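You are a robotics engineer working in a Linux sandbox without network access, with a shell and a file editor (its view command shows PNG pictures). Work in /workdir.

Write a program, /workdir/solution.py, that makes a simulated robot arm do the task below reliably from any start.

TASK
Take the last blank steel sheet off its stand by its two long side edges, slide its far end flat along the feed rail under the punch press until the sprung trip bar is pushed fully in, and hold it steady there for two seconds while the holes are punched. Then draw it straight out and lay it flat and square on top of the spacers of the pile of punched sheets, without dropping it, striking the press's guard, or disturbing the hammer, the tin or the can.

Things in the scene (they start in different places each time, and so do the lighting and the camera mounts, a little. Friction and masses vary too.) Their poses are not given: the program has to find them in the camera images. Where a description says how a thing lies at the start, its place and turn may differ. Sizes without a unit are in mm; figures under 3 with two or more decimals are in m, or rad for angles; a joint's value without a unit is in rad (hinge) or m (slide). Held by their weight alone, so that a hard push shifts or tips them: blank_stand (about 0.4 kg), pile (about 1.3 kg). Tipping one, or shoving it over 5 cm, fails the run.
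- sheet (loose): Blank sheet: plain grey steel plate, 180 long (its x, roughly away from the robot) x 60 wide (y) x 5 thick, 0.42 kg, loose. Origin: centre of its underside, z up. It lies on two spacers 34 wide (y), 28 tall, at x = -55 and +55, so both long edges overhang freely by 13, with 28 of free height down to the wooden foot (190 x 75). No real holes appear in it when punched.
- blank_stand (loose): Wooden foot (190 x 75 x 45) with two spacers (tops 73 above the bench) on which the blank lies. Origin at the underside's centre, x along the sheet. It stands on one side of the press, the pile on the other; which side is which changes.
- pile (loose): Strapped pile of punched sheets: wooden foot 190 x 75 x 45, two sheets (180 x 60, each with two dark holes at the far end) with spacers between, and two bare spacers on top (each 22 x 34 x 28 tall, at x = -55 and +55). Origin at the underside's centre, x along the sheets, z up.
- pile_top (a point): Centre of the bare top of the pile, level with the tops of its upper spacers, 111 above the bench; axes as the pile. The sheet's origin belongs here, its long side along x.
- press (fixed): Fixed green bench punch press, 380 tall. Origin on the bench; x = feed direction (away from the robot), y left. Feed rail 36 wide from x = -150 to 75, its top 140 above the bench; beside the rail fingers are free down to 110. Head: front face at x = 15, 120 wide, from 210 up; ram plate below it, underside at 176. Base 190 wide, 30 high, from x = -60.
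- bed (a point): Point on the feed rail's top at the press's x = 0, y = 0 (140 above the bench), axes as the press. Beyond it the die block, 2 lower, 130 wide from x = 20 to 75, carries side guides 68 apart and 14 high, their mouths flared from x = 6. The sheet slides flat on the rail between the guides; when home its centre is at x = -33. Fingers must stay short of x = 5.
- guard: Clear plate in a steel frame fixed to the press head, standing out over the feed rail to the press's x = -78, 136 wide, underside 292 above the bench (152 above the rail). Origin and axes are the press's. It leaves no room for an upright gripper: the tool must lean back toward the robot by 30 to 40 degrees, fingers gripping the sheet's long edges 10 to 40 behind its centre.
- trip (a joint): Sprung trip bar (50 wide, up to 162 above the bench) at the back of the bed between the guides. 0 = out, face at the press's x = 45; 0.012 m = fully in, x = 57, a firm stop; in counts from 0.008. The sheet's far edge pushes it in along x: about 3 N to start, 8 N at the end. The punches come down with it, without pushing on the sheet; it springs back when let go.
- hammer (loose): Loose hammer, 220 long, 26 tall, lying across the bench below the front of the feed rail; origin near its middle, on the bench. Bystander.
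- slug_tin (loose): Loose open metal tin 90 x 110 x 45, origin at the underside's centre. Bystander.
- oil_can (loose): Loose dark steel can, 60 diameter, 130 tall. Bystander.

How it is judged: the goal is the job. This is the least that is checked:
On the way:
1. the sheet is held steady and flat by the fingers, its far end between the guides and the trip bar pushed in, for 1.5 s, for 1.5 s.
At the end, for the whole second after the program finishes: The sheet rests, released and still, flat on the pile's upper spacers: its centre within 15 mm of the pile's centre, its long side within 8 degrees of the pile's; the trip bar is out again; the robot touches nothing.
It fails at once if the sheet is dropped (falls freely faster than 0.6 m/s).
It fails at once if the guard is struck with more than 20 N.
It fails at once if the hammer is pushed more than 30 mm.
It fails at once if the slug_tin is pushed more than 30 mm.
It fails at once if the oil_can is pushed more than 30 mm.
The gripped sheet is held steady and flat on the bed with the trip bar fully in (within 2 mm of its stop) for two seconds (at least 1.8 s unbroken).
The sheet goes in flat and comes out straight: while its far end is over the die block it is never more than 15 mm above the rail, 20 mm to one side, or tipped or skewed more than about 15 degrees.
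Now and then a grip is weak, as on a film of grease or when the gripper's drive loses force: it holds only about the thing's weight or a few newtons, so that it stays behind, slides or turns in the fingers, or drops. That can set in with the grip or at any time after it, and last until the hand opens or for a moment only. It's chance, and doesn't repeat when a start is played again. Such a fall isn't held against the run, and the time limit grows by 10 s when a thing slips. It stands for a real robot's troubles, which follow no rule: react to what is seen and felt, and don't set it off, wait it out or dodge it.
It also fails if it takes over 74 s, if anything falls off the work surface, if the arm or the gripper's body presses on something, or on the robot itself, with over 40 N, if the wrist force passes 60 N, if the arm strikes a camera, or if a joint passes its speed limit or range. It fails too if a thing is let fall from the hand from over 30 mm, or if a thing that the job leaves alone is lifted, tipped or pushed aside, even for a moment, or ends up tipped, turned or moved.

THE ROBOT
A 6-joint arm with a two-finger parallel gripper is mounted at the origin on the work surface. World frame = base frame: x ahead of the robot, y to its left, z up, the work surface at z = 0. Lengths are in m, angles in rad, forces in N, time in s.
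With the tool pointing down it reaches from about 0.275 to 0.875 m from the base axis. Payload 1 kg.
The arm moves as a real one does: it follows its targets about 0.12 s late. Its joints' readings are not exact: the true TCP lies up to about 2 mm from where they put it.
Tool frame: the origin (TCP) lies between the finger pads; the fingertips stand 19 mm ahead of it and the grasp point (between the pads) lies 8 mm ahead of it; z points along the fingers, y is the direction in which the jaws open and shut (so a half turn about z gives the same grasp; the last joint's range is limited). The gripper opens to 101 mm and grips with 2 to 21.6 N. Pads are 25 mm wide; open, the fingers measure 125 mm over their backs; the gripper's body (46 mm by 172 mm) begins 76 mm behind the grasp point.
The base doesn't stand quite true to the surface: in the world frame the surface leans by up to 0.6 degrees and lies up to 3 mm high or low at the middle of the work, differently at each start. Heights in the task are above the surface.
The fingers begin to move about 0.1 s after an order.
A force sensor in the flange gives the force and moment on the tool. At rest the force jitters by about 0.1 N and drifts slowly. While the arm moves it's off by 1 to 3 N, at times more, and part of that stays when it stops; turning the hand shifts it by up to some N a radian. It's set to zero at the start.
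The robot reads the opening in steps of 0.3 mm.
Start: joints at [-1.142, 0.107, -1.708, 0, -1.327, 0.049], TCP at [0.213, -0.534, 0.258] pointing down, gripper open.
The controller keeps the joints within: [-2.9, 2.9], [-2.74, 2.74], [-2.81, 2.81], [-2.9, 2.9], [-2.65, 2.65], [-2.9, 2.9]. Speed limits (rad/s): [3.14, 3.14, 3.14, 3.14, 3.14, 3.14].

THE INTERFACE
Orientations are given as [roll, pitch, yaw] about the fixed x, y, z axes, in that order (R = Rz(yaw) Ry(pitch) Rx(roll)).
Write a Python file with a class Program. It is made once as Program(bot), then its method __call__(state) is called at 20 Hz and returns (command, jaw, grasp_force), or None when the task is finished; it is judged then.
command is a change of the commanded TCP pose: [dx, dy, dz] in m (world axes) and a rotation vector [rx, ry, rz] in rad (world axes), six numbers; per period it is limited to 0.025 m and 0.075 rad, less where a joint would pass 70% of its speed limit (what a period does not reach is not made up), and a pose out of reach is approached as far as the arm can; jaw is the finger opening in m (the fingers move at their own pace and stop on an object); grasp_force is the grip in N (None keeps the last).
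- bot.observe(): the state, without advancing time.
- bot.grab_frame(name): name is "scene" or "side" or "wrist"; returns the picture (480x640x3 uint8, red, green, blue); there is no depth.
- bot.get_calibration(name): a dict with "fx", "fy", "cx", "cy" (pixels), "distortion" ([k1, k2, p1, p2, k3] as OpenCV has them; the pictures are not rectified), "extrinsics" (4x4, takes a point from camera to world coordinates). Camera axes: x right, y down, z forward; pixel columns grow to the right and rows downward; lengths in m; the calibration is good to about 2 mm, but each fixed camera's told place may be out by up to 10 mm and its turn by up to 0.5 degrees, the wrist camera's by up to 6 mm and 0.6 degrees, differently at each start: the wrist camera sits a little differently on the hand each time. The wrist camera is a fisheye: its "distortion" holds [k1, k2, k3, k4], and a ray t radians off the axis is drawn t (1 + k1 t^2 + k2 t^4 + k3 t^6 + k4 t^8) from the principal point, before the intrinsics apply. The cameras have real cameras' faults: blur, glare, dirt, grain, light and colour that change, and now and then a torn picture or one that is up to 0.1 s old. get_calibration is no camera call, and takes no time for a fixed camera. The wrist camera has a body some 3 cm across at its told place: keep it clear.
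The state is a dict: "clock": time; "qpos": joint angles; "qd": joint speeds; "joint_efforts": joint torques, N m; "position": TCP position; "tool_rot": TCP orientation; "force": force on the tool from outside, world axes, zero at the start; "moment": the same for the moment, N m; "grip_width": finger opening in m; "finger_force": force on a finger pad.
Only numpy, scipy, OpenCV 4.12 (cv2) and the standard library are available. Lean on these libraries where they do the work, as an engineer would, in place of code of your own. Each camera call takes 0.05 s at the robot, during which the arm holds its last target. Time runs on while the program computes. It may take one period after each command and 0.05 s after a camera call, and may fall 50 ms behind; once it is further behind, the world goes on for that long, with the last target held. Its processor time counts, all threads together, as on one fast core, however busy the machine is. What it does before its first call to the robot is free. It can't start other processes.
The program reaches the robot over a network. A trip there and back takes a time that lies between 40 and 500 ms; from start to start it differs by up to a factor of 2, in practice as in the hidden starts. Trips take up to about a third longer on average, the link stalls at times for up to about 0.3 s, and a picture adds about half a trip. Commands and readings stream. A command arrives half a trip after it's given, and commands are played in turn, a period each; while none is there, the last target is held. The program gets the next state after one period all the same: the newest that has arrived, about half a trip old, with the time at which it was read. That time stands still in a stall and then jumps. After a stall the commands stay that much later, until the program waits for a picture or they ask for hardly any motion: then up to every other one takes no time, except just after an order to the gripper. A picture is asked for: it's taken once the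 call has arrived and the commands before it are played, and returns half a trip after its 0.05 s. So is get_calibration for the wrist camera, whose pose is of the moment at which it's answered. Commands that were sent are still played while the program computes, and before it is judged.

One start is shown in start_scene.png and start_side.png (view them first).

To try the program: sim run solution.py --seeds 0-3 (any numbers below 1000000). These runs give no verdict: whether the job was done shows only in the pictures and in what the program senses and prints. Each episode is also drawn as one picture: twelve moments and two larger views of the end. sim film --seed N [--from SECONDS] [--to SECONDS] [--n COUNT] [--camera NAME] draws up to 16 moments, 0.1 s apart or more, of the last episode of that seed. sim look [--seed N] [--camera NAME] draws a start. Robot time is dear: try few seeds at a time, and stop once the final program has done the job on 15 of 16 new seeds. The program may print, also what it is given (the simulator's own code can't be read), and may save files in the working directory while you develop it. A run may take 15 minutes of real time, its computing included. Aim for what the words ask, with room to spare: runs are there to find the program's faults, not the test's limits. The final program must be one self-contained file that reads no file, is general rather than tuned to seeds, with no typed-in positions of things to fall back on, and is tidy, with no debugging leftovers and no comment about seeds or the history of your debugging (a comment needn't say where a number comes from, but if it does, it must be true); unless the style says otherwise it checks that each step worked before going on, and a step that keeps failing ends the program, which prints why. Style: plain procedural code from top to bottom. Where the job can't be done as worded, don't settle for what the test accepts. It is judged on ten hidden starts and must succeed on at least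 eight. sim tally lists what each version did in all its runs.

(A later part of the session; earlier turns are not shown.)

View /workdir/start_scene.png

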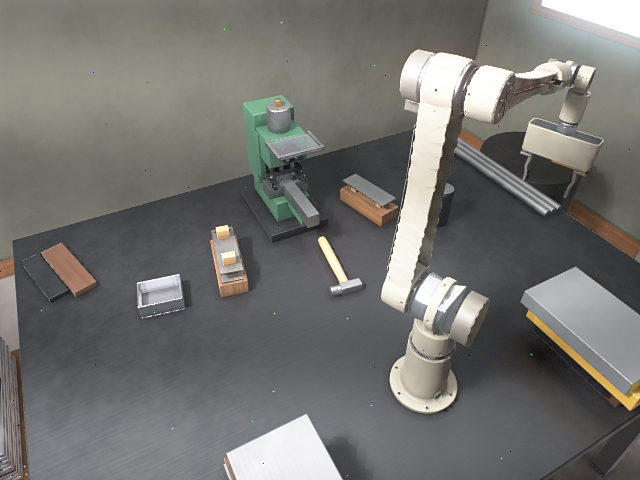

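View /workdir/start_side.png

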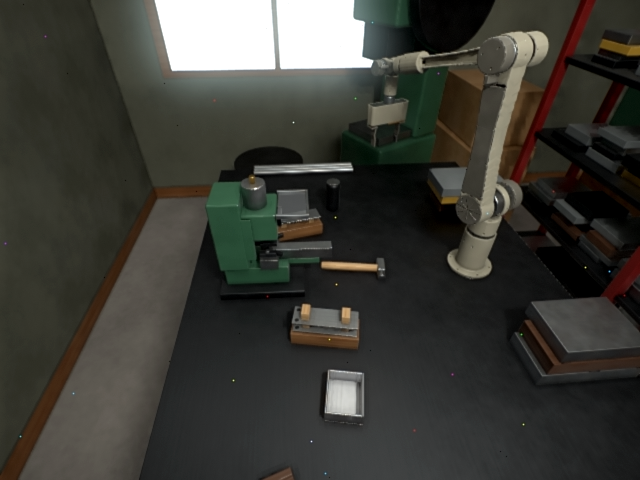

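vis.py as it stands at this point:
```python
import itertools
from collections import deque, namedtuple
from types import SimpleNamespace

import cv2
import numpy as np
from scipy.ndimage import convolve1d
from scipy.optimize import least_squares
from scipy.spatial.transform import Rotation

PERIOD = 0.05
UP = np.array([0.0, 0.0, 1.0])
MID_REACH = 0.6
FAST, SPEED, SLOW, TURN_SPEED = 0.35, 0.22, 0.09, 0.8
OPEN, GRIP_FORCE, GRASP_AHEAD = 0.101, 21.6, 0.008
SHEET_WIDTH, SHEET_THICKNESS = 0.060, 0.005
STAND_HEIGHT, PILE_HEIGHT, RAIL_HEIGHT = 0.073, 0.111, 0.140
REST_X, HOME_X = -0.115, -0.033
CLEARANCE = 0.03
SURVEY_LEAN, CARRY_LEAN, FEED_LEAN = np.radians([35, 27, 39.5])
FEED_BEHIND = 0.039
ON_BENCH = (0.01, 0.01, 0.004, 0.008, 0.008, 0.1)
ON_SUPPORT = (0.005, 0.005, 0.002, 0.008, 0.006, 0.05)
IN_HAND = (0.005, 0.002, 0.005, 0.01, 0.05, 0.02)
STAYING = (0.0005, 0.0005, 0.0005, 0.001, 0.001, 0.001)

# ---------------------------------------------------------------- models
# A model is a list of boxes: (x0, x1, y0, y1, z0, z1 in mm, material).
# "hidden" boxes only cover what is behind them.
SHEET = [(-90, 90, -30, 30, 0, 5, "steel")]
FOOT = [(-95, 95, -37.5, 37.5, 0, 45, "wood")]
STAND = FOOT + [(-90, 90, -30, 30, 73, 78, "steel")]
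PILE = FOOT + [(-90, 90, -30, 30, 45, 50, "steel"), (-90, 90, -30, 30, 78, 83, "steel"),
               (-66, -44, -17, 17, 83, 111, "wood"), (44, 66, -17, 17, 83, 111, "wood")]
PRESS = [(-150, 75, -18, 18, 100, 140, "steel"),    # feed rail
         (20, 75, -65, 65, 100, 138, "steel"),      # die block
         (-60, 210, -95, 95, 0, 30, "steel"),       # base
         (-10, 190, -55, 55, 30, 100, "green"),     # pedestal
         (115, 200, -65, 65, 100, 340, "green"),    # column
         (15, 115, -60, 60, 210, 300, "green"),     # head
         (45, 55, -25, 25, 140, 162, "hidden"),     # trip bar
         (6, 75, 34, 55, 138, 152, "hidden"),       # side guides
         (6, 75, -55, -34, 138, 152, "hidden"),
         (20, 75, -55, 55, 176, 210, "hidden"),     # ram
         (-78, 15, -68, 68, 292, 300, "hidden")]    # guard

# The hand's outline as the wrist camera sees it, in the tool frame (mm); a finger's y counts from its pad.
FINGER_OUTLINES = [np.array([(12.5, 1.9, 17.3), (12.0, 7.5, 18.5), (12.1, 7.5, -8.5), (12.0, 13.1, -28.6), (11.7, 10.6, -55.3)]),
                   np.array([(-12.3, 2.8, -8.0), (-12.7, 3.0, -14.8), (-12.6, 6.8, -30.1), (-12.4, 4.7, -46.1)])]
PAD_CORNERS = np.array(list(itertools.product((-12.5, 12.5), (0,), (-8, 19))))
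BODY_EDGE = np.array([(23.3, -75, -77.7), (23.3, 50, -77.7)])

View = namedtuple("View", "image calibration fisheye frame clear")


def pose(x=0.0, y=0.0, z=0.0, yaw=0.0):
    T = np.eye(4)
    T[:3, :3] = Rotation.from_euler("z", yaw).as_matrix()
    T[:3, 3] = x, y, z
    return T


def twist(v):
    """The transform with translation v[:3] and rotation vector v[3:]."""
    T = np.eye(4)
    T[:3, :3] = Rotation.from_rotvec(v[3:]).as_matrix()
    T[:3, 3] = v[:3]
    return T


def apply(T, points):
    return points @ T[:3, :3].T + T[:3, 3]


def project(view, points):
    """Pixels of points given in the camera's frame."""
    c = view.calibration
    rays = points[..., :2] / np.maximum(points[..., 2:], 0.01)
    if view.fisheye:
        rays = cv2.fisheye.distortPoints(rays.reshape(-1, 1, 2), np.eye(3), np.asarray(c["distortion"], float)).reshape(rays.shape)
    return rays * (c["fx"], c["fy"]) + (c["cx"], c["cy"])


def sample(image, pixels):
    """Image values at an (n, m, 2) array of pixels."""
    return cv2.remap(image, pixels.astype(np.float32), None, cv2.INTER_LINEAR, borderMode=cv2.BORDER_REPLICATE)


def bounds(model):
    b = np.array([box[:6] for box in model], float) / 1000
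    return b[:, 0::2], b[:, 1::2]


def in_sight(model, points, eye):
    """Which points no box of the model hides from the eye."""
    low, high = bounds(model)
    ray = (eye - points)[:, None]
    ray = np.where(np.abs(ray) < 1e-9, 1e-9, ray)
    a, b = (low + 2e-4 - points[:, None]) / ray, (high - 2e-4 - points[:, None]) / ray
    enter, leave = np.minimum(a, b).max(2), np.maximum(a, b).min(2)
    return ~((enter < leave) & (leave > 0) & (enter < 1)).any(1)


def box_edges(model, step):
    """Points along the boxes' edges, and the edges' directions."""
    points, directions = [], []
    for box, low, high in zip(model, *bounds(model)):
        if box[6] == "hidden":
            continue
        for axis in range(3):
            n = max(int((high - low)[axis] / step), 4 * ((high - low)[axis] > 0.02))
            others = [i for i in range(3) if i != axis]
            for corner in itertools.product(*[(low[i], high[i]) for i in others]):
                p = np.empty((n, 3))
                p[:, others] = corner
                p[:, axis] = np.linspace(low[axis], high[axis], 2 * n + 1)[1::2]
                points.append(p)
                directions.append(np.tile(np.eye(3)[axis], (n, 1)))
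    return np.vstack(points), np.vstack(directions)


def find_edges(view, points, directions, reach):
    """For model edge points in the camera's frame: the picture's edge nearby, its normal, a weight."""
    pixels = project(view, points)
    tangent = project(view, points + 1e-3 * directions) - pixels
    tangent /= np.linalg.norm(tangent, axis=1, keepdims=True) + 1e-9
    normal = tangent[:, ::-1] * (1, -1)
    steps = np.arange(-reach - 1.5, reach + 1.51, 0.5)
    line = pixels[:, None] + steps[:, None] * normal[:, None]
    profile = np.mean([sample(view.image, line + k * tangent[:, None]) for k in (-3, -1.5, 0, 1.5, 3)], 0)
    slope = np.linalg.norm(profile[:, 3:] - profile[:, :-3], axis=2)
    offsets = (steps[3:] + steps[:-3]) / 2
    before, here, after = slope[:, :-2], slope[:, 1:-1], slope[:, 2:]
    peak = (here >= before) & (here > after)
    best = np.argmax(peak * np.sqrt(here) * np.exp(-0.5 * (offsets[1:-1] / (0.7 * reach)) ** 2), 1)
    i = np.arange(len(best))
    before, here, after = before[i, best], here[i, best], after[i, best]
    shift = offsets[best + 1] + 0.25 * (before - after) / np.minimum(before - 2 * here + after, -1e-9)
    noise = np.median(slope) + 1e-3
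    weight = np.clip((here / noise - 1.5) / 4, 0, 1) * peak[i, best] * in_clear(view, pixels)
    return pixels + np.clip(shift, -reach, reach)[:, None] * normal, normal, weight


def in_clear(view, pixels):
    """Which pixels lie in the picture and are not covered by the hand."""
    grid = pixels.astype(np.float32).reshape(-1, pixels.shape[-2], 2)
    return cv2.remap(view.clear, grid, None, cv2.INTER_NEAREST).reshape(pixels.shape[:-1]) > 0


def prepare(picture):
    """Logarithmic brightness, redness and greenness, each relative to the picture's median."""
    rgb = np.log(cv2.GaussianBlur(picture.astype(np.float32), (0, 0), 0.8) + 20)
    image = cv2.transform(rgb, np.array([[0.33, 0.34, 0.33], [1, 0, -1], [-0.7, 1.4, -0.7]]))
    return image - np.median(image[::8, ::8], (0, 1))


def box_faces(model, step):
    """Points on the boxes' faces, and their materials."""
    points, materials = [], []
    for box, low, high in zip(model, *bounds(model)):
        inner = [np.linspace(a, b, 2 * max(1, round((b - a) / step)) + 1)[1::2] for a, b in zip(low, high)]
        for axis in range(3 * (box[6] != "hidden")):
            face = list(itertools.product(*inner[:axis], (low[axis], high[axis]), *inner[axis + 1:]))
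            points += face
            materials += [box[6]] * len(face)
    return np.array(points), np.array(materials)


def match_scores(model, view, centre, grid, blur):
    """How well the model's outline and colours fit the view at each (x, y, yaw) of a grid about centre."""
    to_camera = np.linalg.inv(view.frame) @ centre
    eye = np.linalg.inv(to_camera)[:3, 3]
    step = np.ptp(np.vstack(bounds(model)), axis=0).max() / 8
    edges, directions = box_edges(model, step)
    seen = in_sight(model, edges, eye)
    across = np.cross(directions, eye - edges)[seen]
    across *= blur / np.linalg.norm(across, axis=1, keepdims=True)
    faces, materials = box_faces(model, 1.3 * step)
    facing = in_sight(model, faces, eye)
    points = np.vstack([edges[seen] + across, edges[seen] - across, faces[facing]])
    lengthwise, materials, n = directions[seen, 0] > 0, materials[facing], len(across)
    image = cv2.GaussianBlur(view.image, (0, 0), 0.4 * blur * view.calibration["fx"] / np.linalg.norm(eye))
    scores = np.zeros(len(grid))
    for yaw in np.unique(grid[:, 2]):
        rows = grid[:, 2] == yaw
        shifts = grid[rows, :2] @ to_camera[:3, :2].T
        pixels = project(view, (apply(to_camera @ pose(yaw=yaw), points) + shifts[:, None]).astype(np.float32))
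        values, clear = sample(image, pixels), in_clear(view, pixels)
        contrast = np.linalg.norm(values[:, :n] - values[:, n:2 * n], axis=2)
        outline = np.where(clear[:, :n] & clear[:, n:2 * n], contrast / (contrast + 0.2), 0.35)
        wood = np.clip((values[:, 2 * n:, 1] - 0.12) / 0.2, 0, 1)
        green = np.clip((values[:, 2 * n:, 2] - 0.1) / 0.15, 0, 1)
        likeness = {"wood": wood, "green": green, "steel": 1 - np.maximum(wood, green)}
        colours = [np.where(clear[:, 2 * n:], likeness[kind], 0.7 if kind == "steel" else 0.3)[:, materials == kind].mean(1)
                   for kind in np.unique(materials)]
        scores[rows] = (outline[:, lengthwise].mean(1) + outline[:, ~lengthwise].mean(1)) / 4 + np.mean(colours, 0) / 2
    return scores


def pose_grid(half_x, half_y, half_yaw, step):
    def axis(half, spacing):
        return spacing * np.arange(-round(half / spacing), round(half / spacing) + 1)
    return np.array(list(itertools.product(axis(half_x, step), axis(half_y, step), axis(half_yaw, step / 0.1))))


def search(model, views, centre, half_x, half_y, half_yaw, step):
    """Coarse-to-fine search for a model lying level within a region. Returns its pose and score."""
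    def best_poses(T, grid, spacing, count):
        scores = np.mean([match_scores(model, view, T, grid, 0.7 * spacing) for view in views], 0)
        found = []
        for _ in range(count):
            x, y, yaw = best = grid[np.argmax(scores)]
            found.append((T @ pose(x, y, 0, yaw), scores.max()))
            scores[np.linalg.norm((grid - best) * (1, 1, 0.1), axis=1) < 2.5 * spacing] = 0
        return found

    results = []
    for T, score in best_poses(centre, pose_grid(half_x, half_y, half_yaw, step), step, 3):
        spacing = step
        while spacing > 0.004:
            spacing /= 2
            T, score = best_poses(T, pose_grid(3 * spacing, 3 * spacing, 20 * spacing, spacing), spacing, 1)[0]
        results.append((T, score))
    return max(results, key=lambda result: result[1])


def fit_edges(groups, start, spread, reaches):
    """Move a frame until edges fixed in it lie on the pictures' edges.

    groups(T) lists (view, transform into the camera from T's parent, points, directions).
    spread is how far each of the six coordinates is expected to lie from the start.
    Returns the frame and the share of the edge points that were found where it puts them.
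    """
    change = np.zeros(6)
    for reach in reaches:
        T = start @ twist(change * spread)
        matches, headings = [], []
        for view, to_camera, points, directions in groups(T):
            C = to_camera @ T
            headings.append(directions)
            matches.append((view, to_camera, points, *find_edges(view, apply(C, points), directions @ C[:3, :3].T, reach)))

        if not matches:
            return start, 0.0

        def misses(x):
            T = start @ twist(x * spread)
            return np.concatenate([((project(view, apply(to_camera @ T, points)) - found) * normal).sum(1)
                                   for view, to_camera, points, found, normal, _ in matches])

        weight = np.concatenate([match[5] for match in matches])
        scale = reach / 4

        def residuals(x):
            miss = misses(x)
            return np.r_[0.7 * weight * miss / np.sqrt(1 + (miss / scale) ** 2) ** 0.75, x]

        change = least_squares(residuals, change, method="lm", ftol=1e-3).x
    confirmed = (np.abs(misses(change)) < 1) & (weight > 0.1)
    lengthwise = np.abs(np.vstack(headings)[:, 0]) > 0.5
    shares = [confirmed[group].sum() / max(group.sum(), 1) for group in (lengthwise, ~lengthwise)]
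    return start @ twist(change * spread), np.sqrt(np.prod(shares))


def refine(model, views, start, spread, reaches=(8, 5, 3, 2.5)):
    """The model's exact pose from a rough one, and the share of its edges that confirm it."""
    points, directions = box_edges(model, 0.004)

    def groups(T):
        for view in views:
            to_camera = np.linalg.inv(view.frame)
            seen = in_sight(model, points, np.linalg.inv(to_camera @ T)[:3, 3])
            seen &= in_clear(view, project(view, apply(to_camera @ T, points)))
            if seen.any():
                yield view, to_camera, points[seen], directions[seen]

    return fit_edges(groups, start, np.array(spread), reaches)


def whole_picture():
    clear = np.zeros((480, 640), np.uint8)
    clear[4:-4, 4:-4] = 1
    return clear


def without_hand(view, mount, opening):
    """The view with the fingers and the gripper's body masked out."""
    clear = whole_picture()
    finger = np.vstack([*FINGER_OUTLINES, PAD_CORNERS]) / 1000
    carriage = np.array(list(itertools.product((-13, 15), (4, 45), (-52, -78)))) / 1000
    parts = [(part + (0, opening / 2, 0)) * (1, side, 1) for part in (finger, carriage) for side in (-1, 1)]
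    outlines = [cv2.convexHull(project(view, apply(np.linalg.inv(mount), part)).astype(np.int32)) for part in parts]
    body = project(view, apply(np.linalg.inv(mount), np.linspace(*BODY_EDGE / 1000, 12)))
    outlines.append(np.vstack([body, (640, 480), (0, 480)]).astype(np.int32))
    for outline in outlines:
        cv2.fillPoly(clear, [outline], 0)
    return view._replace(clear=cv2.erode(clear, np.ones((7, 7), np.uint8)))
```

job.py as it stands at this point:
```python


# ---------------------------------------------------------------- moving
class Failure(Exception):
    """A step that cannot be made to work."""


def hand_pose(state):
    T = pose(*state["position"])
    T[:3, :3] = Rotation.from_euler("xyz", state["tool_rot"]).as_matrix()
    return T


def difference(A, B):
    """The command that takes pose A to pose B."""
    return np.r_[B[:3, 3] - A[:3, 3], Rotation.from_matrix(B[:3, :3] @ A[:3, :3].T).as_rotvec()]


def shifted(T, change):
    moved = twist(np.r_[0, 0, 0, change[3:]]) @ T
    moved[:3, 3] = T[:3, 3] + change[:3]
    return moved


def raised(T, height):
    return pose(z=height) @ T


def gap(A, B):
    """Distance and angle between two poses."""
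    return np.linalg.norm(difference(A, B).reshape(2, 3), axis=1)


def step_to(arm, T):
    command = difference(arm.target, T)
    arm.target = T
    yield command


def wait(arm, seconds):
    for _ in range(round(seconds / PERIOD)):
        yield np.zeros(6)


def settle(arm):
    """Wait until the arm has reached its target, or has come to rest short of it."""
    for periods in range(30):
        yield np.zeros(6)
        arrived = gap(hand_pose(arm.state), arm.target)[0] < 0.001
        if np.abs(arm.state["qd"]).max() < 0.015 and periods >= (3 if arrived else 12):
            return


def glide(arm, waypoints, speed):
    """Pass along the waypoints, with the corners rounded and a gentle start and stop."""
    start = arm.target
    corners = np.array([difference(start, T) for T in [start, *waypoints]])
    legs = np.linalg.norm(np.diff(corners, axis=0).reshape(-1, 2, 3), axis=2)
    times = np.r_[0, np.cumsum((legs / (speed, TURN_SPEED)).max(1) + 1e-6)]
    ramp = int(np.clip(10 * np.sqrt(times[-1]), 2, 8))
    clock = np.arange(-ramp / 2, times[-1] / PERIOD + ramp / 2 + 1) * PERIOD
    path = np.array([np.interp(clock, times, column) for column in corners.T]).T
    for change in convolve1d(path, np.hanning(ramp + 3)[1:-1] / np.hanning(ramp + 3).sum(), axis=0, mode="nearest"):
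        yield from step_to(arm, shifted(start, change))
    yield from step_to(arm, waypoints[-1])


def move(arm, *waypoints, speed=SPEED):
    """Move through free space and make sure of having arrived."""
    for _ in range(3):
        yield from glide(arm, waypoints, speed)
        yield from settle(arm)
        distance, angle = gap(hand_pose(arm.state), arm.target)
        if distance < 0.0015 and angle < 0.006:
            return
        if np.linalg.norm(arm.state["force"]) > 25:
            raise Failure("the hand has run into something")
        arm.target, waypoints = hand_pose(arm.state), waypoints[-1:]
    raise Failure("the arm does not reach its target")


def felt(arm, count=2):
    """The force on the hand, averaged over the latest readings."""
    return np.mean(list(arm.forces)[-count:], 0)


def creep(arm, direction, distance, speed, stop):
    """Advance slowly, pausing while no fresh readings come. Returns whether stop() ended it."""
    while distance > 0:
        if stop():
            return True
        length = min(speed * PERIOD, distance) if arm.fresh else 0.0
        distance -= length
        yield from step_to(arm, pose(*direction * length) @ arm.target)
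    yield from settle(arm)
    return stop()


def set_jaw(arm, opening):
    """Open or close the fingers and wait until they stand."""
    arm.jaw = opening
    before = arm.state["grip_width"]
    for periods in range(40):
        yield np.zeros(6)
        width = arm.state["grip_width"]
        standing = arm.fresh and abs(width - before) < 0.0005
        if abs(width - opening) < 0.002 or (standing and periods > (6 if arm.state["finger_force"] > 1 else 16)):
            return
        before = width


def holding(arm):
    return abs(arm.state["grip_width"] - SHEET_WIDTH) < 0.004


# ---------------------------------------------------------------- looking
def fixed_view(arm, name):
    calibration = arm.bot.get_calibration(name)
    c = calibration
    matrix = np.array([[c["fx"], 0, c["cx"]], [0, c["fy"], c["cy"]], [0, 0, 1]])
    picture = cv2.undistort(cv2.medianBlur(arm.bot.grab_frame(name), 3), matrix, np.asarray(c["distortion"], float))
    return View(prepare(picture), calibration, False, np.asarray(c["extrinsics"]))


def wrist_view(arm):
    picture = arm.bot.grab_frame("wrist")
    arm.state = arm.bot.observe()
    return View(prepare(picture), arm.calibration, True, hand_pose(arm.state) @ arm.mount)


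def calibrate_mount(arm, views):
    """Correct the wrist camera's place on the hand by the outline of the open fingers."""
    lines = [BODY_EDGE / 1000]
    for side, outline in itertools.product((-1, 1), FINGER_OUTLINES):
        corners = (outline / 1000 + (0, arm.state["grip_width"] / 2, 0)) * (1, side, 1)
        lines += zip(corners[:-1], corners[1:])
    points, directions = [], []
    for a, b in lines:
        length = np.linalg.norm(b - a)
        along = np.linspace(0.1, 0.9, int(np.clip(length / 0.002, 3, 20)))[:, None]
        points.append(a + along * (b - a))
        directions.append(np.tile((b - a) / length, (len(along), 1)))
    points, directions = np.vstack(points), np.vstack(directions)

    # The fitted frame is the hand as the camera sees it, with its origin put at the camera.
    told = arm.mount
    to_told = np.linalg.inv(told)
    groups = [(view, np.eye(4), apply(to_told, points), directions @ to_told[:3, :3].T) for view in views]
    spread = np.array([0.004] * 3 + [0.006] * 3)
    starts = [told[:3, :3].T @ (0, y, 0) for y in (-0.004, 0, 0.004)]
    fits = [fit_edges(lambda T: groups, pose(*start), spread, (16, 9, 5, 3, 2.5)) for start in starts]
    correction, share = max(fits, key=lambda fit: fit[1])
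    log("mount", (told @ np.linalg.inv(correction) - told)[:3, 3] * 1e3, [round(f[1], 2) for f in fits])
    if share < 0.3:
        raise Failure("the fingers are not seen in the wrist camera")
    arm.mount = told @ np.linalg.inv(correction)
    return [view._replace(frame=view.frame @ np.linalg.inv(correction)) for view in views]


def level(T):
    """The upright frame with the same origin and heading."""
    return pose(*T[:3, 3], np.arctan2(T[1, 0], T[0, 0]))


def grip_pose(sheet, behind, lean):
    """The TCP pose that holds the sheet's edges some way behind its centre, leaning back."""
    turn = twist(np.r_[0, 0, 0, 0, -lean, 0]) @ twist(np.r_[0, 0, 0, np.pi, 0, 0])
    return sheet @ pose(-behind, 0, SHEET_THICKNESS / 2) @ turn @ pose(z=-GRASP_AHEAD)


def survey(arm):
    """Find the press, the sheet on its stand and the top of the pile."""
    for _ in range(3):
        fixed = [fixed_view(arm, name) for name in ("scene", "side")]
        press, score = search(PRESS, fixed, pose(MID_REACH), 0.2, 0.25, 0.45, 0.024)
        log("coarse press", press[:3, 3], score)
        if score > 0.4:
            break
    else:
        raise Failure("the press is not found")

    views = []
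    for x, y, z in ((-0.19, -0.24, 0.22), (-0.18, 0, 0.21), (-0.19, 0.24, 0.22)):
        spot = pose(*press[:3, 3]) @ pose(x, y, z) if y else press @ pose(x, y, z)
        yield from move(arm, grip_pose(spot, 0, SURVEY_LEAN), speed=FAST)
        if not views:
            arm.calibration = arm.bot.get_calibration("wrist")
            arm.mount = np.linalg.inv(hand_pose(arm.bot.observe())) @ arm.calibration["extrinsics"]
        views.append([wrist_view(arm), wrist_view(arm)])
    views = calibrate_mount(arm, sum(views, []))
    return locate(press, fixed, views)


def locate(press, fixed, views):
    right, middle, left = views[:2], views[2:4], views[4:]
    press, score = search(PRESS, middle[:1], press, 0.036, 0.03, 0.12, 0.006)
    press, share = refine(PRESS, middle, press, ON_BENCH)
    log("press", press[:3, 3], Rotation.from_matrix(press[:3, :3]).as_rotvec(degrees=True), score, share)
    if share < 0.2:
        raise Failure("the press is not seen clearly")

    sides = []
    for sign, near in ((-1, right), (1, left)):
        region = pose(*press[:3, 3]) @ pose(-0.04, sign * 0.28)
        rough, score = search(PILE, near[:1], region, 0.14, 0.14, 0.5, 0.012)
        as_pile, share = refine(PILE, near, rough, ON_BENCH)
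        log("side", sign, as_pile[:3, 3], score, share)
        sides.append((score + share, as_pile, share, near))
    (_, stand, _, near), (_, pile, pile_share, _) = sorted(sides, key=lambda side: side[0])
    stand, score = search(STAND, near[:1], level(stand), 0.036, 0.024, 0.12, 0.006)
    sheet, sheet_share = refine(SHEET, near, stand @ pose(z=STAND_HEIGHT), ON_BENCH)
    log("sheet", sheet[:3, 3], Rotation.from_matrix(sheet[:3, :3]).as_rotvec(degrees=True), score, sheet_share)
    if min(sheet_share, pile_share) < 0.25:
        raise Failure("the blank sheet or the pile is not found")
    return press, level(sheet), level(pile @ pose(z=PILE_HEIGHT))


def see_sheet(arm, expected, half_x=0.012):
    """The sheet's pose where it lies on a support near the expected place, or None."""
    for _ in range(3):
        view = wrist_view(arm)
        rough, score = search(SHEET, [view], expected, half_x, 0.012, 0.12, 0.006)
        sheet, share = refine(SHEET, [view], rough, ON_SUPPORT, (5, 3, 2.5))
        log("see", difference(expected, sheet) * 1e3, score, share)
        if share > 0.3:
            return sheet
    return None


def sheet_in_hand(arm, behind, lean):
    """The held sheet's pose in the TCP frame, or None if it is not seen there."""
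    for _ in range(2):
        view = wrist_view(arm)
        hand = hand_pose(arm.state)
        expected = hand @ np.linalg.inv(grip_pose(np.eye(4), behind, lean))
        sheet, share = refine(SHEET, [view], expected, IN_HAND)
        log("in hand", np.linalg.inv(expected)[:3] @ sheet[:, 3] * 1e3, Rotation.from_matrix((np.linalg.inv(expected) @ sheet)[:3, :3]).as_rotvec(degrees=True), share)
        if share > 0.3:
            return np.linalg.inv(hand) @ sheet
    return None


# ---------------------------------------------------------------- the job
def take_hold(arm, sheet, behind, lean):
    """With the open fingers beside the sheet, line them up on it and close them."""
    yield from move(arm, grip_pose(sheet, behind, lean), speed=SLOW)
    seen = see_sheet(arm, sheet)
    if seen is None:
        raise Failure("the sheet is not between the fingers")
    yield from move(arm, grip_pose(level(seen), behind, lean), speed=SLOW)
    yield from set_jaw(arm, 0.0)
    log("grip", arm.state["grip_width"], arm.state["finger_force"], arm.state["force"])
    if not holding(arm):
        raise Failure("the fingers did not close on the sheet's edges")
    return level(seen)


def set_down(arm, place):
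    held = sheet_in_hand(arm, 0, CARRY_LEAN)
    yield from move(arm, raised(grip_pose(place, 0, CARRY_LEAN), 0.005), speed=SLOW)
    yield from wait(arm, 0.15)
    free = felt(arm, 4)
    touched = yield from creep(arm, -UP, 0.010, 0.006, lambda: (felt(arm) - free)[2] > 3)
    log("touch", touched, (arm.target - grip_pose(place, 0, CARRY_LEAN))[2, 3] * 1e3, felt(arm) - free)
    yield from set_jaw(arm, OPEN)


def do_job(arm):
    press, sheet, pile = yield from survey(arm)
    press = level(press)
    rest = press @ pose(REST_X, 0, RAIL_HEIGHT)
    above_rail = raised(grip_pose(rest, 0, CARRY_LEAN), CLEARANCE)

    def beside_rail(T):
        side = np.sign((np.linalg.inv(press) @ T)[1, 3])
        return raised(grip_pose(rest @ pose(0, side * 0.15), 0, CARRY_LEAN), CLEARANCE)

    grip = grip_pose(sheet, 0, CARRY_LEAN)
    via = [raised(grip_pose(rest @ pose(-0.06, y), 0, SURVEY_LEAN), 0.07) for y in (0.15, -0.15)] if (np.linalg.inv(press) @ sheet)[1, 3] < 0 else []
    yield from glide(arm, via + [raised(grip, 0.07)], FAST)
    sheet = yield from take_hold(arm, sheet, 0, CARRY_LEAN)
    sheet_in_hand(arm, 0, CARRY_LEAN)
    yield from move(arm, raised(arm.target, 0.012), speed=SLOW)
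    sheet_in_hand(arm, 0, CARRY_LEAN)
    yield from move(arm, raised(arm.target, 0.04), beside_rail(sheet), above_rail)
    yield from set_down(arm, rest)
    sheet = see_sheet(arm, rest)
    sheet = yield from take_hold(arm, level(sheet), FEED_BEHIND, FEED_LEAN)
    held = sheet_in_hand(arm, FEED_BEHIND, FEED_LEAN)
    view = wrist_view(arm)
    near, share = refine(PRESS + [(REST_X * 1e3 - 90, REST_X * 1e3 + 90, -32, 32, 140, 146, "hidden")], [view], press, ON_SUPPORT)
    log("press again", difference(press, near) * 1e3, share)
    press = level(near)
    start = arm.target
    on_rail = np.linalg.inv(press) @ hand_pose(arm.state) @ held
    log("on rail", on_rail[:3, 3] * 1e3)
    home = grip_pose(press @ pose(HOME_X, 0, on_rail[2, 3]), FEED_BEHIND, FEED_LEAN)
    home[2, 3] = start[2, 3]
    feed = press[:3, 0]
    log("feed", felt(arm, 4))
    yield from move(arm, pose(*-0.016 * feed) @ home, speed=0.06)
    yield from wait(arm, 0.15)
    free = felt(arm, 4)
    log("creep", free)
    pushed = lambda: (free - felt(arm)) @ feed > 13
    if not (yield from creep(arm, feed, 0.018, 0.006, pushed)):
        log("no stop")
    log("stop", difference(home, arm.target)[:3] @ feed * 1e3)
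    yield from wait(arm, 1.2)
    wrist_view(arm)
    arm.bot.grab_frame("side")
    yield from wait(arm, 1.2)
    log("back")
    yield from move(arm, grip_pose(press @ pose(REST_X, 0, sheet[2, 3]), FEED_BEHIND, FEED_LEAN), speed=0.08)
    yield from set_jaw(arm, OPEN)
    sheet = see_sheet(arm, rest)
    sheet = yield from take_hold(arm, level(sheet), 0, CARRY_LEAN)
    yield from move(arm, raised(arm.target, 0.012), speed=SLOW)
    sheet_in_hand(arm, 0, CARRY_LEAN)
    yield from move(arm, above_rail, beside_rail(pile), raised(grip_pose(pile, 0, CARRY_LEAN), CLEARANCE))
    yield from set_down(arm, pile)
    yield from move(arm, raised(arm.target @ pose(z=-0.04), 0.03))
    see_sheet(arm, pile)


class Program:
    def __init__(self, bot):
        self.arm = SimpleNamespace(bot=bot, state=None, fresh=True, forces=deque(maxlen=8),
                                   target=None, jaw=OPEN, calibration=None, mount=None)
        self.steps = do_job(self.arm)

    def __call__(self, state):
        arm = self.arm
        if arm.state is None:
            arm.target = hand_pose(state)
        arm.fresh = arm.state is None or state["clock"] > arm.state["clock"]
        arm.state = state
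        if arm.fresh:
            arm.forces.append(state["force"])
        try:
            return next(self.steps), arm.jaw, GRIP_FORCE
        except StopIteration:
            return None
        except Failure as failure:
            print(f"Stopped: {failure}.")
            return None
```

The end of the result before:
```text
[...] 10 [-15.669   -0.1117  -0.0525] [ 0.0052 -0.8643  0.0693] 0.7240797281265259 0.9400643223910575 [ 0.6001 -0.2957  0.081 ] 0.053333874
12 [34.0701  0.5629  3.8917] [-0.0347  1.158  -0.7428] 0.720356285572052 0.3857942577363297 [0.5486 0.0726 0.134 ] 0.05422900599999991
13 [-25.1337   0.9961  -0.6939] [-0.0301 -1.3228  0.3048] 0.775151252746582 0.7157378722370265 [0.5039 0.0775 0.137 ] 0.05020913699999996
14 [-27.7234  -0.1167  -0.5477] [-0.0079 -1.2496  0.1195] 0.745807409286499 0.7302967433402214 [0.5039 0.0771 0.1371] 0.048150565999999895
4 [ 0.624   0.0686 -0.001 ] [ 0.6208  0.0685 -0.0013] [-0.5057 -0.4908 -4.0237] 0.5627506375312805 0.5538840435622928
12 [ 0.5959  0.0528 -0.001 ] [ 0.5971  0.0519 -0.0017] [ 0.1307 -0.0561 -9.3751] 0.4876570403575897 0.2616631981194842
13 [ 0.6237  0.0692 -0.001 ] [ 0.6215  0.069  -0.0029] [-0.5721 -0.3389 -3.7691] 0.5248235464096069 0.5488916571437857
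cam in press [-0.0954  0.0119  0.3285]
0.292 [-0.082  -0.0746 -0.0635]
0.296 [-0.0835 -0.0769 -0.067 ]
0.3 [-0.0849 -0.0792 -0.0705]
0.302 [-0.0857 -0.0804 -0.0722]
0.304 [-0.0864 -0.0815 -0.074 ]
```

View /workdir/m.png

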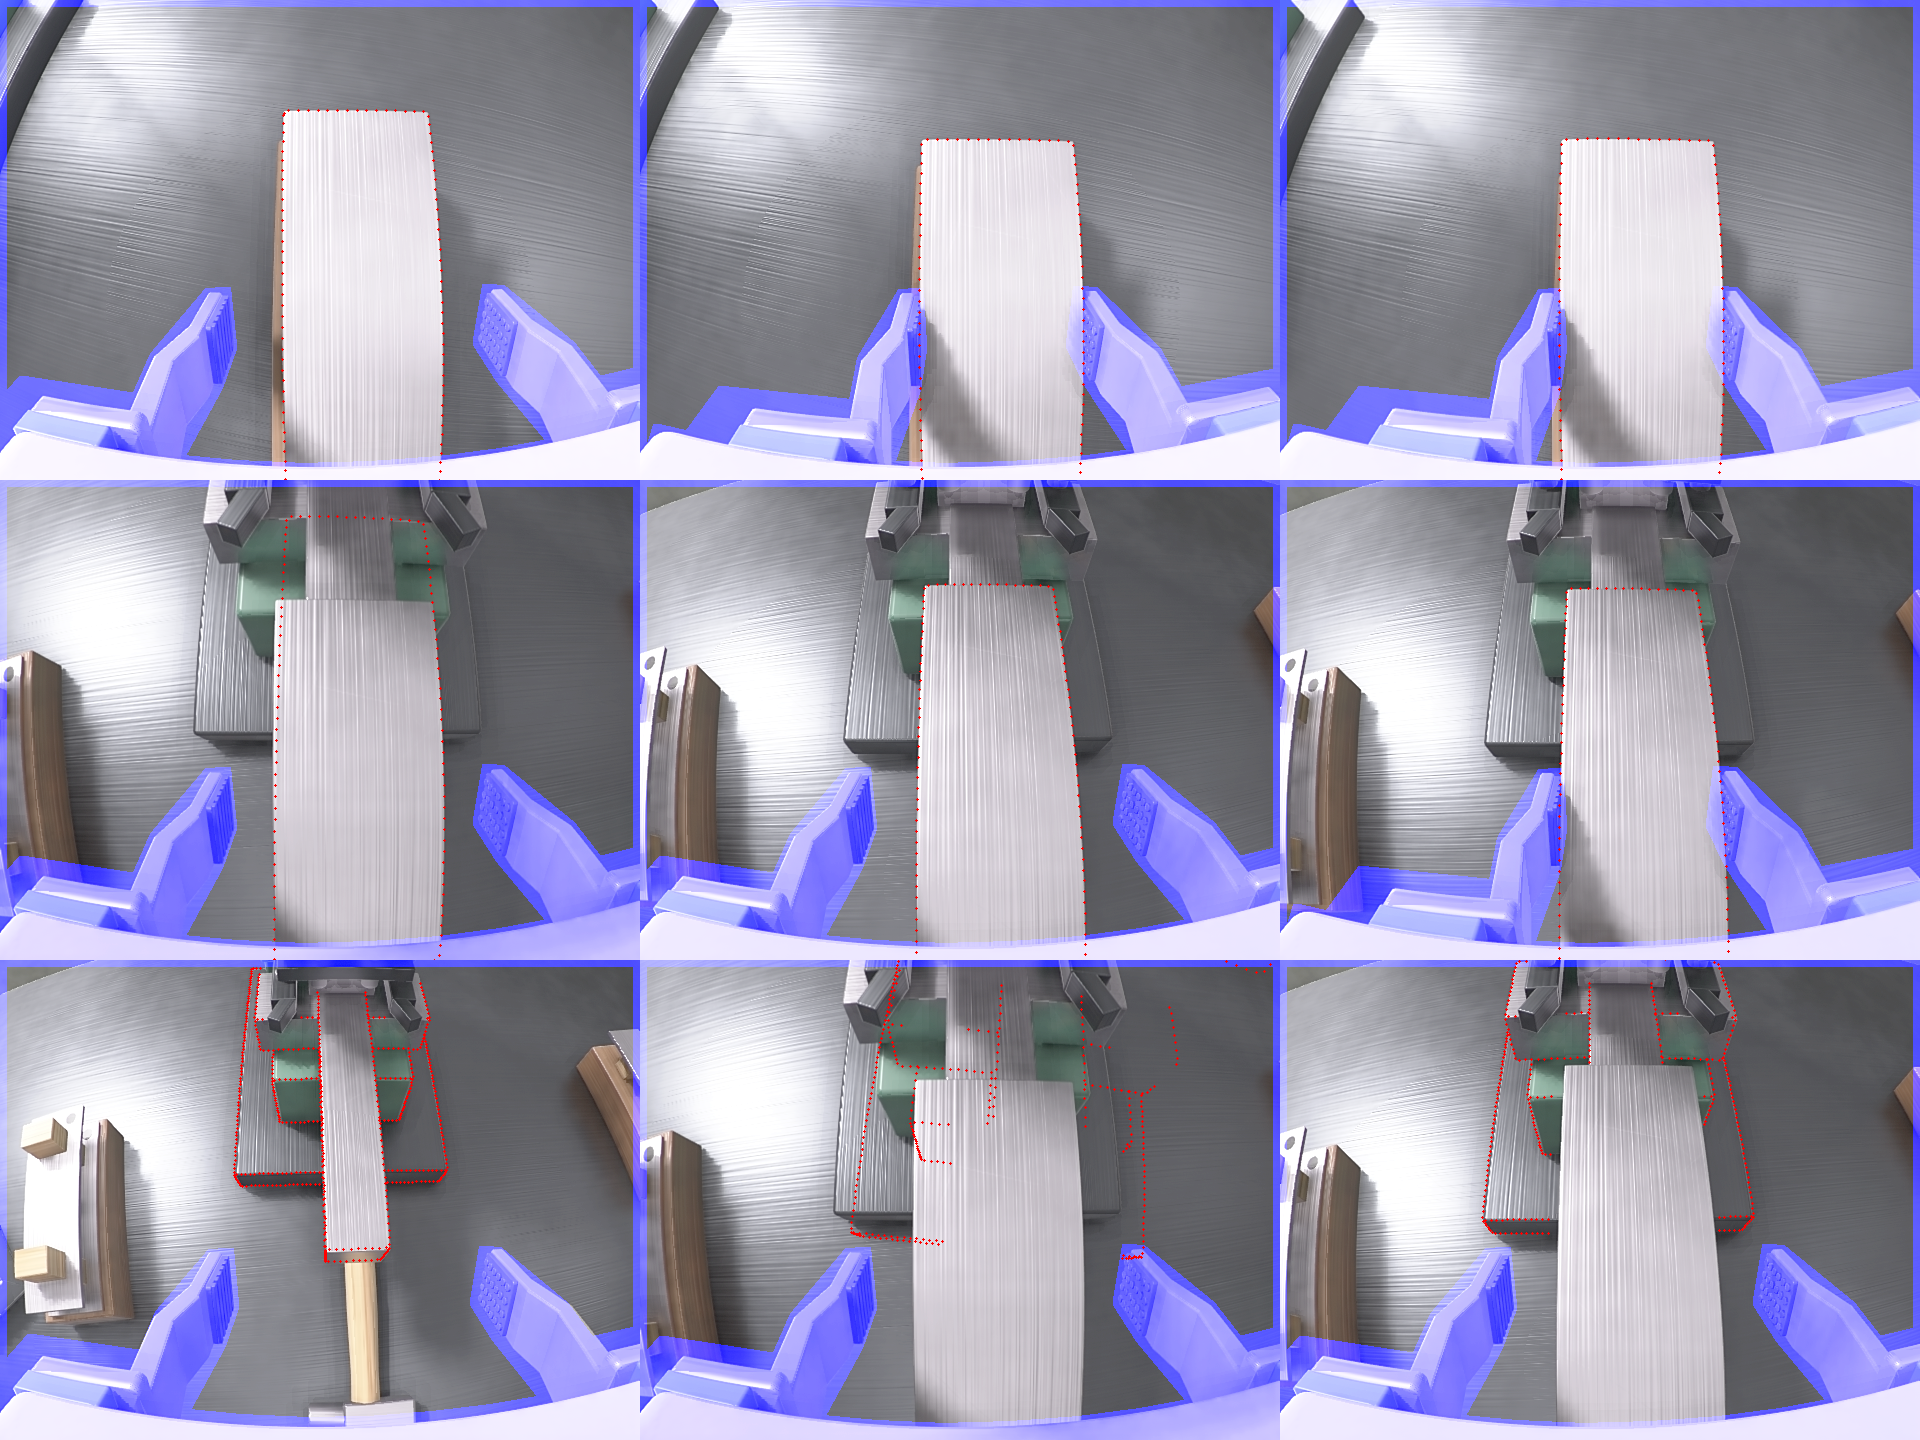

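```bash
cd /workdir; python3 - <<'E'
s=open('vis.py').read()
s=s.replace('''    """Coarse-to-fine search for a model lying level within a region. Returns its pose and score."""''','''    """Coarse-to-fine search for a model lying level within a region: likely (pose, score), best first."""''')
s=s.replace("    return max(results, key=lambda result: result[1])","    return sorted(results, key=lambda result: -result[1])")
s=s.replace('''def whole_picture():''','''def locate(model, views, centre, region, spread):
    """Search a region (half x, half y, half yaw, step) and keep the pose that the edges confirm best."""
    fits = [(*refine(model, views, rough, spread), score) for rough, score in search(model, views[:1], centre, *region)]
    return max(fits, key=lambda fit: fit[1] + fit[2])


def whole_picture():''')
s=s.replace("STAYING = (0.0005, 0.0005, 0.0005, 0.001, 0.001, 0.001)\n","""TRIP_TRAVEL = 0.012
GUARD_X, CAMERA_RADIUS = -0.078, 0.015
PUSH_FORCE, HOLD_TIME = 12.0, 2.5
ATTEMPTS = 4
""")
open('vis.py','w').write(s)
s=open('job.py').read()
a=s.index("def glide");b=s.index("def felt")
s=s[:a]+'''def path(start, waypoints, speed):
    """One pose per period along the waypoints, with the corners rounded and a gentle start and stop."""
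    corners = np.array([difference(start, T) for T in [start, *waypoints]])
    legs = np.linalg.norm(np.diff(corners, axis=0).reshape(-1, 2, 3), axis=2)
    times = np.r_[0, np.cumsum((legs / (speed, TURN_SPEED)).max(1) + 1e-6)]
    ramp = int(np.clip(10 * np.sqrt(times[-1]), 2, 8))
    clock = np.arange(-ramp / 2, times[-1] / PERIOD + ramp / 2 + 1) * PERIOD
    changes = np.array([np.interp(clock, times, column) for column in corners.T]).T
    window = np.hanning(ramp + 3)[1:-1]
    changes = convolve1d(changes, window / window.sum(), axis=0, mode="nearest")
    return [shifted(start, change) for change in changes[1:-1]] + [waypoints[-1]]


def move(arm, *waypoints, speed=SPEED):
    """Move through free space and come to rest."""
    for T in path(arm.target, waypoints, speed):
        yield from step_to(arm, T)
        if np.linalg.norm(felt(arm)) > 25:
            raise Failure("the hand has run into something")
    yield from settle(arm)
    distance, angle = gap(hand_pose(arm.state), arm.target)
    if distance > 0.03:
        raise Failure("the arm does not reach its target")
    if arm.jaw == OPEN and (distance > 0.0015 or angle > 0.006):
        log("resync", distance * 1e3, np.degrees(angle))
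        arm.target = hand_pose(arm.state)    # the controller drops motion that is too fast for a joint


'''+s[b:]
s=s.replace('''    yield from settle(arm)
    return stop()
''','''    return False
''')
s=s.replace('False, np.asarray(c["extrinsics"]))','False, np.asarray(c["extrinsics"]), whole_picture())')
s=s.replace('''    return View(prepare(picture), arm.calibration, True, hand_pose(arm.state) @ arm.mount)''','''    view = View(prepare(picture), arm.calibration, True, hand_pose(arm.state) @ arm.mount, None)
    return without_hand(view, arm.mount, arm.state["grip_width"])''')
s=s.replace("groups = [(view, np.eye(4)","groups = [(view._replace(clear=whole_picture()), np.eye(4)").replace("[round(f[1], 2) for","[round(float(f[1]), 2) for")
s=s.replace("    told = arm.mount\n","    told = arm.told_mount\n")
s=s.replace("    return [view._replace(frame=view.frame @ np.linalg.inv(correction)) for view in views]","    return [without_hand(view._replace(frame=view.frame @ np.linalg.inv(correction)), arm.mount, OPEN) for view in views]")
a=s.index("def level");b=s.index("def grip_pose")
s=s[:a]+'''def place_in(press, T):
    """Position and heading (x, y, z, yaw) of a pose in the press's frame."""
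    local = np.linalg.inv(press) @ T
    return np.r_[local[:3, 3], np.arctan2(local[1, 0], local[0, 0])]


def level(press, T):
    """The pose laid parallel to the bench, on which the press stands."""
    return press @ pose(*place_in(press, T))


'''+s[b:]
a=s.index("def survey");b=s.index("class Program")
s=s[:a]+'''def survey(arm):
    """Find the press, the sheet on its stand and the top of the pile."""
    for _ in range(ATTEMPTS):
        fixed = [fixed_view(arm, name) for name in ("scene", "side")]
        press, score = search(PRESS, fixed, pose(MID_REACH), 0.2, 0.25, 0.45, 0.024)[0]
        log("coarse press", press[:3, 3], score)
        if score > 0.45:
            break
    else:
        raise Failure("the press is not found")

    views = []
    abreast = pose(*press[:3, 3])
    for spot in (abreast @ pose(-0.19, -0.24, 0.22), press @ pose(-0.18, 0, 0.21), abreast @ pose(-0.19, 0.24, 0.22)):
        yield from move(arm, grip_pose(spot, 0, SURVEY_LEAN), speed=FAST)
        if not views:
            arm.calibration = arm.bot.get_calibration("wrist")
            arm.mount = arm.told_mount = np.linalg.inv(hand_pose(arm.bot.observe())) @ arm.calibration["extrinsics"]
        views += [wrist_view(arm), wrist_view(arm)]
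    return find_things(press, calibrate_mount(arm, views))


def find_things(press, views):
    right, middle, left = views[:2], views[2:4], views[4:]
    press, share, score = locate(PRESS, middle, press, (0.036, 0.03, 0.12, 0.006), ON_BENCH)
    log("press", press[:3, 3], Rotation.from_matrix(press[:3, :3]).as_rotvec(degrees=True), score, share)
    if share < 0.2:
        raise Failure("the press is not seen clearly")

    # The stand and the pile have the same foot: the pile is the one that looks more like a pile.
    sides = []
    for sign, near in ((-1, right), (1, left)):
        centre = pose(*press[:3, 3]) @ pose(-0.04, sign * 0.28)
        sides.append((*locate(PILE, near, centre, (0.14, 0.14, 0.5, 0.012), ON_BENCH), near))
        log("side", sign, sides[-1][0][:3, 3], "share", sides[-1][1], "score", sides[-1][2])
    (stand, _, _, near), (pile, pile_share, _, _) = sorted(sides, key=lambda side: side[1] + side[2])
    stand = search(STAND, near[:1], level(press, stand), 0.036, 0.024, 0.12, 0.006)[0][0]
    sheet, sheet_share, _ = locate(SHEET, near, stand @ pose(z=STAND_HEIGHT), (0.012, 0.008, 0.08, 0.004), ON_BENCH)
    log("sheet", sheet[:3, 3], Rotation.from_matrix(sheet[:3, :3]).as_rotvec(degrees=True), sheet_share)
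    if min(sheet_share, pile_share) < 0.2:
        raise Failure("the blank sheet or the pile is not found")
    return press, level(press, sheet), level(press, pile @ pose(z=PILE_HEIGHT))


def see_sheet(arm, press, expected, half_x=0.012):
    """The sheet's pose where it lies on a support near the expected place, or None."""
    for _ in range(2):
        sheet, share, score = locate(SHEET, [wrist_view(arm)], expected, (half_x, 0.012, 0.12, 0.006), ON_SUPPORT)
        log("see", difference(expected, sheet) * 1e3, score, share)
        if share > 0.4:
            return level(press, sheet)
    return None


def came_along(arm, lying, lifted):
    """Whether the sheet has risen with the hand, rather than staying behind or sliding."""
    for _ in range(2):
        view = wrist_view(arm)
        sheet, share = max((refine(SHEET, [view], start, IN_HAND) for start in (lifted, lying)), key=lambda fit: fit[1])
        distance, angle = gap(sheet, lifted)
        log("in hand", difference(lifted, sheet) * 1e3, share)
        if holding(arm) and share > 0.4 and distance < 0.003 and angle < 0.05:
            return True
    return False


# ---------------------------------------------------------------- the job
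def take_hold(arm, press, sheet, behind, lean, *approach):
    """Bring the open fingers beside the sheet, line them up on it and close them.

    Returns the sheet's pose and the force reading of the empty hand.
    """
    yield from move(arm, *approach, grip_pose(sheet, behind, lean), speed=SPEED if approach else SLOW)
    sheet = see_sheet(arm, press, sheet)
    if sheet is None:
        raise Failure("the sheet is not between the fingers")
    yield from move(arm, grip_pose(sheet, behind, lean), speed=SLOW)
    empty = felt(arm, 4)
    for _ in range(ATTEMPTS):
        yield from set_jaw(arm, 0.0)
        log("grip", arm.state["grip_width"], arm.state["finger_force"], arm.state["force"])
        if holding(arm):
            return sheet, empty
        yield from set_jaw(arm, OPEN)
    raise Failure("the fingers do not close on the sheet's edges")


def set_down(arm, goal):
    """Lower the hand toward goal until the support takes the sheet's weight, and let go."""
    carrying = felt(arm, 4)[2]

    def landed():
        near = arm.state["position"][2] - goal[2, 3] < 0.003
        return felt(arm)[2] - carrying > (2.5 if near else 6.0)

    height = arm.target[2, 3] - goal[2, 3]
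    touched = yield from creep(arm, -UP, height - 0.003, 0.04, landed)
    if not touched:
        touched = yield from creep(arm, -UP, 0.013, 0.01, landed)
    log("touch", touched, (arm.state["position"][2] - goal[2, 3]) * 1e3, felt(arm)[2] - carrying)
    yield from step_to(arm, raised(arm.target, arm.state["position"][2] - arm.target[2, 3]))
    yield from set_jaw(arm, OPEN)
    yield from settle(arm)


def route(press, start, end):
    """Waypoints of the sheet from above one place to above another, keeping in front of the press."""
    y0, y1 = place_in(press, start)[1], place_in(press, end)[1]
    gates = [press @ pose(REST_X, y, RAIL_HEIGHT) for y in sorted((-0.15, 0.15), reverse=bool(y0 > y1)) if (y - y0) * (y - y1) < 0]
    return [grip_pose(raised(T, CLEARANCE), 0, CARRY_LEAN) for T in (start, *gates, end)]


def carry(arm, press, sheet, place, *approach):
    """Take the sheet by its middle, where it balances, and lay it on a place. Returns where it lies."""
    for _ in range(ATTEMPTS):
        sheet, _ = yield from take_hold(arm, press, sheet, 0, CARRY_LEAN, *approach)
        approach, grip = (), hand_pose(arm.state)
        yield from move(arm, raised(arm.target, 0.012), speed=SLOW)
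        if not came_along(arm, sheet, hand_pose(arm.state) @ np.linalg.inv(grip) @ sheet):
            print("The sheet slipped on lifting; gripping again.")
            yield from set_down(arm, grip)
            continue
        yield from move(arm, *route(press, sheet, place))
        yield from set_down(arm, grip_pose(place, 0, CARRY_LEAN))
        sheet = see_sheet(arm, press, place, 0.024)
        if sheet is None:
            raise Failure("the sheet was lost on the way")
        distance, angle = gap(sheet, place)
        if distance < 0.008 and angle < 0.06:
            return sheet
        print("The sheet lies askew; laying it down again.")
    raise Failure("the sheet cannot be carried")


def on_rail(arm, T, empty):
    """The pose T at the height at which the rail goes on bearing most of the held sheet's weight."""
    height = arm.state["position"][2] + 0.0003 * (felt(arm)[2] - empty[2] + 1.0)
    return raised(T, np.clip(height - T[2, 3], -0.002, 0.002))


def slide(arm, empty, *waypoints):
    for T in path(arm.target, waypoints, 0.06):
        yield from step_to(arm, on_rail(arm, T, empty))
        if np.linalg.norm(felt(arm) - empty) > 20:
            raise Failure("the sheet jams on the rail")
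    yield from settle(arm)


def push_and_hold(arm, press, home, empty):
    """Push the trip bar against its stop and keep it there. Returns whether it was held long enough."""
    feed = press[:3, 0]
    camera_x = place_in(press, home @ arm.told_mount)[0]
    limit = min(0.004, GUARD_X - CAMERA_RADIUS - camera_x - 0.002)
    log("camera gap", (GUARD_X - CAMERA_RADIUS - camera_x) * 1e3)
    free, started, seated = felt(arm, 4), arm.state["clock"], None
    while seated or arm.state["clock"] - started < 4.0:
        push = (free - felt(arm)) @ feed
        depth = (arm.state["position"] - home[:3, 3]) @ feed
        if seated is None:
            if push > PUSH_FORCE - 1.5 and depth > -0.003:
                seated = arm.state["clock"], depth
                log("seated", depth * 1e3, push)
        elif push < 7.5 or abs(depth - seated[1]) > 0.0015:
            log("lost", depth * 1e3, push)
            return False
        elif arm.state["clock"] - seated[0] > HOLD_TIME:
            log("held", depth * 1e3, push)
            return True
        # The arm is soft: the force builds up with the lead of its target over the hand.
        lead = np.clip(0.0006 * (PUSH_FORCE - push), -0.002, 0.004)
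        yield from step_to(arm, on_rail(arm, pose(*feed * min(depth + lead, limit)) @ home, empty))
    log("not seated", depth * 1e3, push)
    return False


def punch(arm, press, sheet):
    """Feed the sheet along the rail, hold it home and draw it out again. Returns where it lies."""
    punched = False
    for _ in range(ATTEMPTS):
        sheet, empty = yield from take_hold(arm, press, sheet, FEED_BEHIND, FEED_LEAN)
        x, _, z, _ = place_in(press, sheet)
        cover = (x * 1000 - 92, x * 1000 + 92, -34, 34, 140, 146, "hidden")
        nearby, share = refine(PRESS + [cover], [wrist_view(arm)], press, ON_SUPPORT)
        log("press again", difference(press, nearby) * 1e3, share)
        if share > 0.2 and gap(press, nearby)[0] < 0.005:
            press = nearby
        x, _, z, _ = place_in(press, sheet)

        def hand_at(x):
            return grip_pose(press @ pose(x, 0, z), FEED_BEHIND, FEED_LEAN)

        before_trip = HOME_X - TRIP_TRAVEL - 0.004
        if not punched:
            yield from slide(arm, empty, hand_at(min(x + 0.01, before_trip)), hand_at(before_trip))
            punched = yield from push_and_hold(arm, press, hand_at(HOME_X), empty)
        if punched:
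            yield from slide(arm, empty, hand_at(REST_X))
            yield from set_jaw(arm, OPEN)
        else:
            print("The trip bar was not held in; gripping again.")
            yield from slide(arm, empty, hand_at(before_trip - 0.01))
            yield from set_jaw(arm, OPEN)
            yield from move(arm, hand_at(REST_X), speed=SLOW)
        sheet = see_sheet(arm, press, press @ pose(REST_X + 0.03, 0, z), 0.048)
        if sheet is None:
            raise Failure("the sheet is not seen on the rail")
        if punched and place_in(press, sheet)[0] < REST_X + 0.006:
            return sheet
    raise Failure("the sheet cannot be fed to the trip bar and drawn out")


def do_job(arm):
    press, sheet, pile = yield from survey(arm)
    far_side = place_in(press, sheet)[1] < 0
    approach = [grip_pose(press @ pose(-0.18, y, 0.21), 0, SURVEY_LEAN) for y in (0.15, -0.15) if far_side]
    above = grip_pose(raised(sheet, 0.06), 0, CARRY_LEAN)
    sheet = yield from carry(arm, press, sheet, press @ pose(REST_X, 0, RAIL_HEIGHT), *approach, above)
    sheet = yield from punch(arm, press, sheet)
    yield from carry(arm, press, sheet, pile)
    yield from move(arm, raised(arm.target @ pose(z=-0.03), 0.03))
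    sheet = see_sheet(arm, press, pile)
    if sheet is None or gap(sheet, pile)[0] > 0.012:
        raise Failure("the sheet does not lie on the pile")
    print("Done: the sheet is punched and lies on the pile.")


'''+s[b:]
s=s.replace("calibration=None, mount=None)","calibration=None, told_mount=None, mount=None)")
open('job.py','w').write(s)
E
cat vis.py job.py rec.py > try.py; sim run try.py --seeds 1
```

```text
seed 1: ran (60.83 s, 2.17 s of it while the program computed)
  peaks (forces smoothed over 0.04 s; joint_speed as a share of its limit): {'wrist_N': 15.01, 'joint_speed': 0.62}
  printed:
    0.00 coarse press [0.576 0.06  0.   ] 0.64
    3.29 resync 9.336 0.761
    6.86 mount [0.665 4.179 1.545] [0.63, 0.63, 0.47]
    6.86 press [ 0.581  0.052 -0.003] [-0.695 -0.144  8.012] 0.528 0.48
    6.86 side -1 [ 0.628 -0.306 -0.004] share 0.27 score 0.492
    6.86 side 1 [0.503 0.279 0.   ] share 0.681 score 0.78
    6.86 sheet [ 0.614 -0.296  0.069] [-0.698 -0.184  4.723] 0.658
    12.49 see [-2.703  0.202  1.575 -0.087 -0.458 -2.281] 0.761 0.97
    13.59 grip 0.06 21.6 [0.033 5.503 2.011]
    14.44 in hand [ 0.172 -0.056  0.523 -0.228  3.087 -0.903] 1.0
    18.48 touch True 2.608 3.126
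    19.43 see [ 0.554 -0.054  2.008 -0.236 -1.103 -1.393] 0.723 0.934
    20.68 see [ 0.796  0.828  0.507 -0.479  0.844 -1.703] 0.758 0.639
    21.82 grip 0.06 21.6 [-1.285  5.419  2.107]
    21.82 press again [ 0.126  0.623  0.527 -3.449 -2.052  4.639] 0.499
    23.66 camera gap 5.743
    27.66 not seated 2.65 5.507
    The trip bar was not held in; gripping again.
    30.46 see [17.867  2.899 -0.467 -0.337  1.24  -1.026] 0.789 0.673
    31.75 see [-0.067 -0.487 -0.384  0.08   1.055  0.767] 0.68 0.631
    32.85 grip 0.06 21.599 [-2.237  5.242  2.032]
    32.85 press again [ 0.102 -0.709  0.317 -1.586  1.113  2.895] 0.463
    33.79 camera gap 5.743
    36.33 seated -0.354 10.585
    36.59 lost -0.541 6.998
    The trip bar was not held in; gripping again.
    39.29 see [26.924  4.42   0.221 -0.591  1.088 -0.232] 0.844 0.68
    40.69 see [ 6.436  0.399 -0.096  0.128  0.966  0.633] 0.774 0.548
    41.88 grip 0.06 21.599 [-1.904  5.099  2.143]
    41.88 press again [ 0.061 -0.33   0.032 -1.251  0.441  0.94 ] 0.413
    42.38 camera gap 5.743
    46.38 not seated 2.41 6.35
    The trip bar was not held in; gripping again.
    49.17 see [18.655  3.303  0.258 -0.067  0.422 -0.775] 0.812 0.629
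    50.47 see [ 0.021 -0.475 -0.146 -0.039  1.04   0.628] 0.748 0.572
    51.56 grip 0.06 21.599 [-1.879  5.487  2.156]
    51.56 press again [-0.18   0.14  -0.003 -0.605  1.046 -1.26 ] 0.44
    52.45 camera gap 5.743
    56.45 not seated -0.538 8.917
    The trip bar was not held in; gripping again.
    59.20 see [26.966  4.557  0.011 -0.62   0.752 -0.069] 0.839 0.725
    Stopped: the sheet cannot be fed to the trip bar and drawn out.
    saved data/r_179922405582.pkl
seed 1 drawn, picture: /workdir/pics/film_9_1.png
1 run
```

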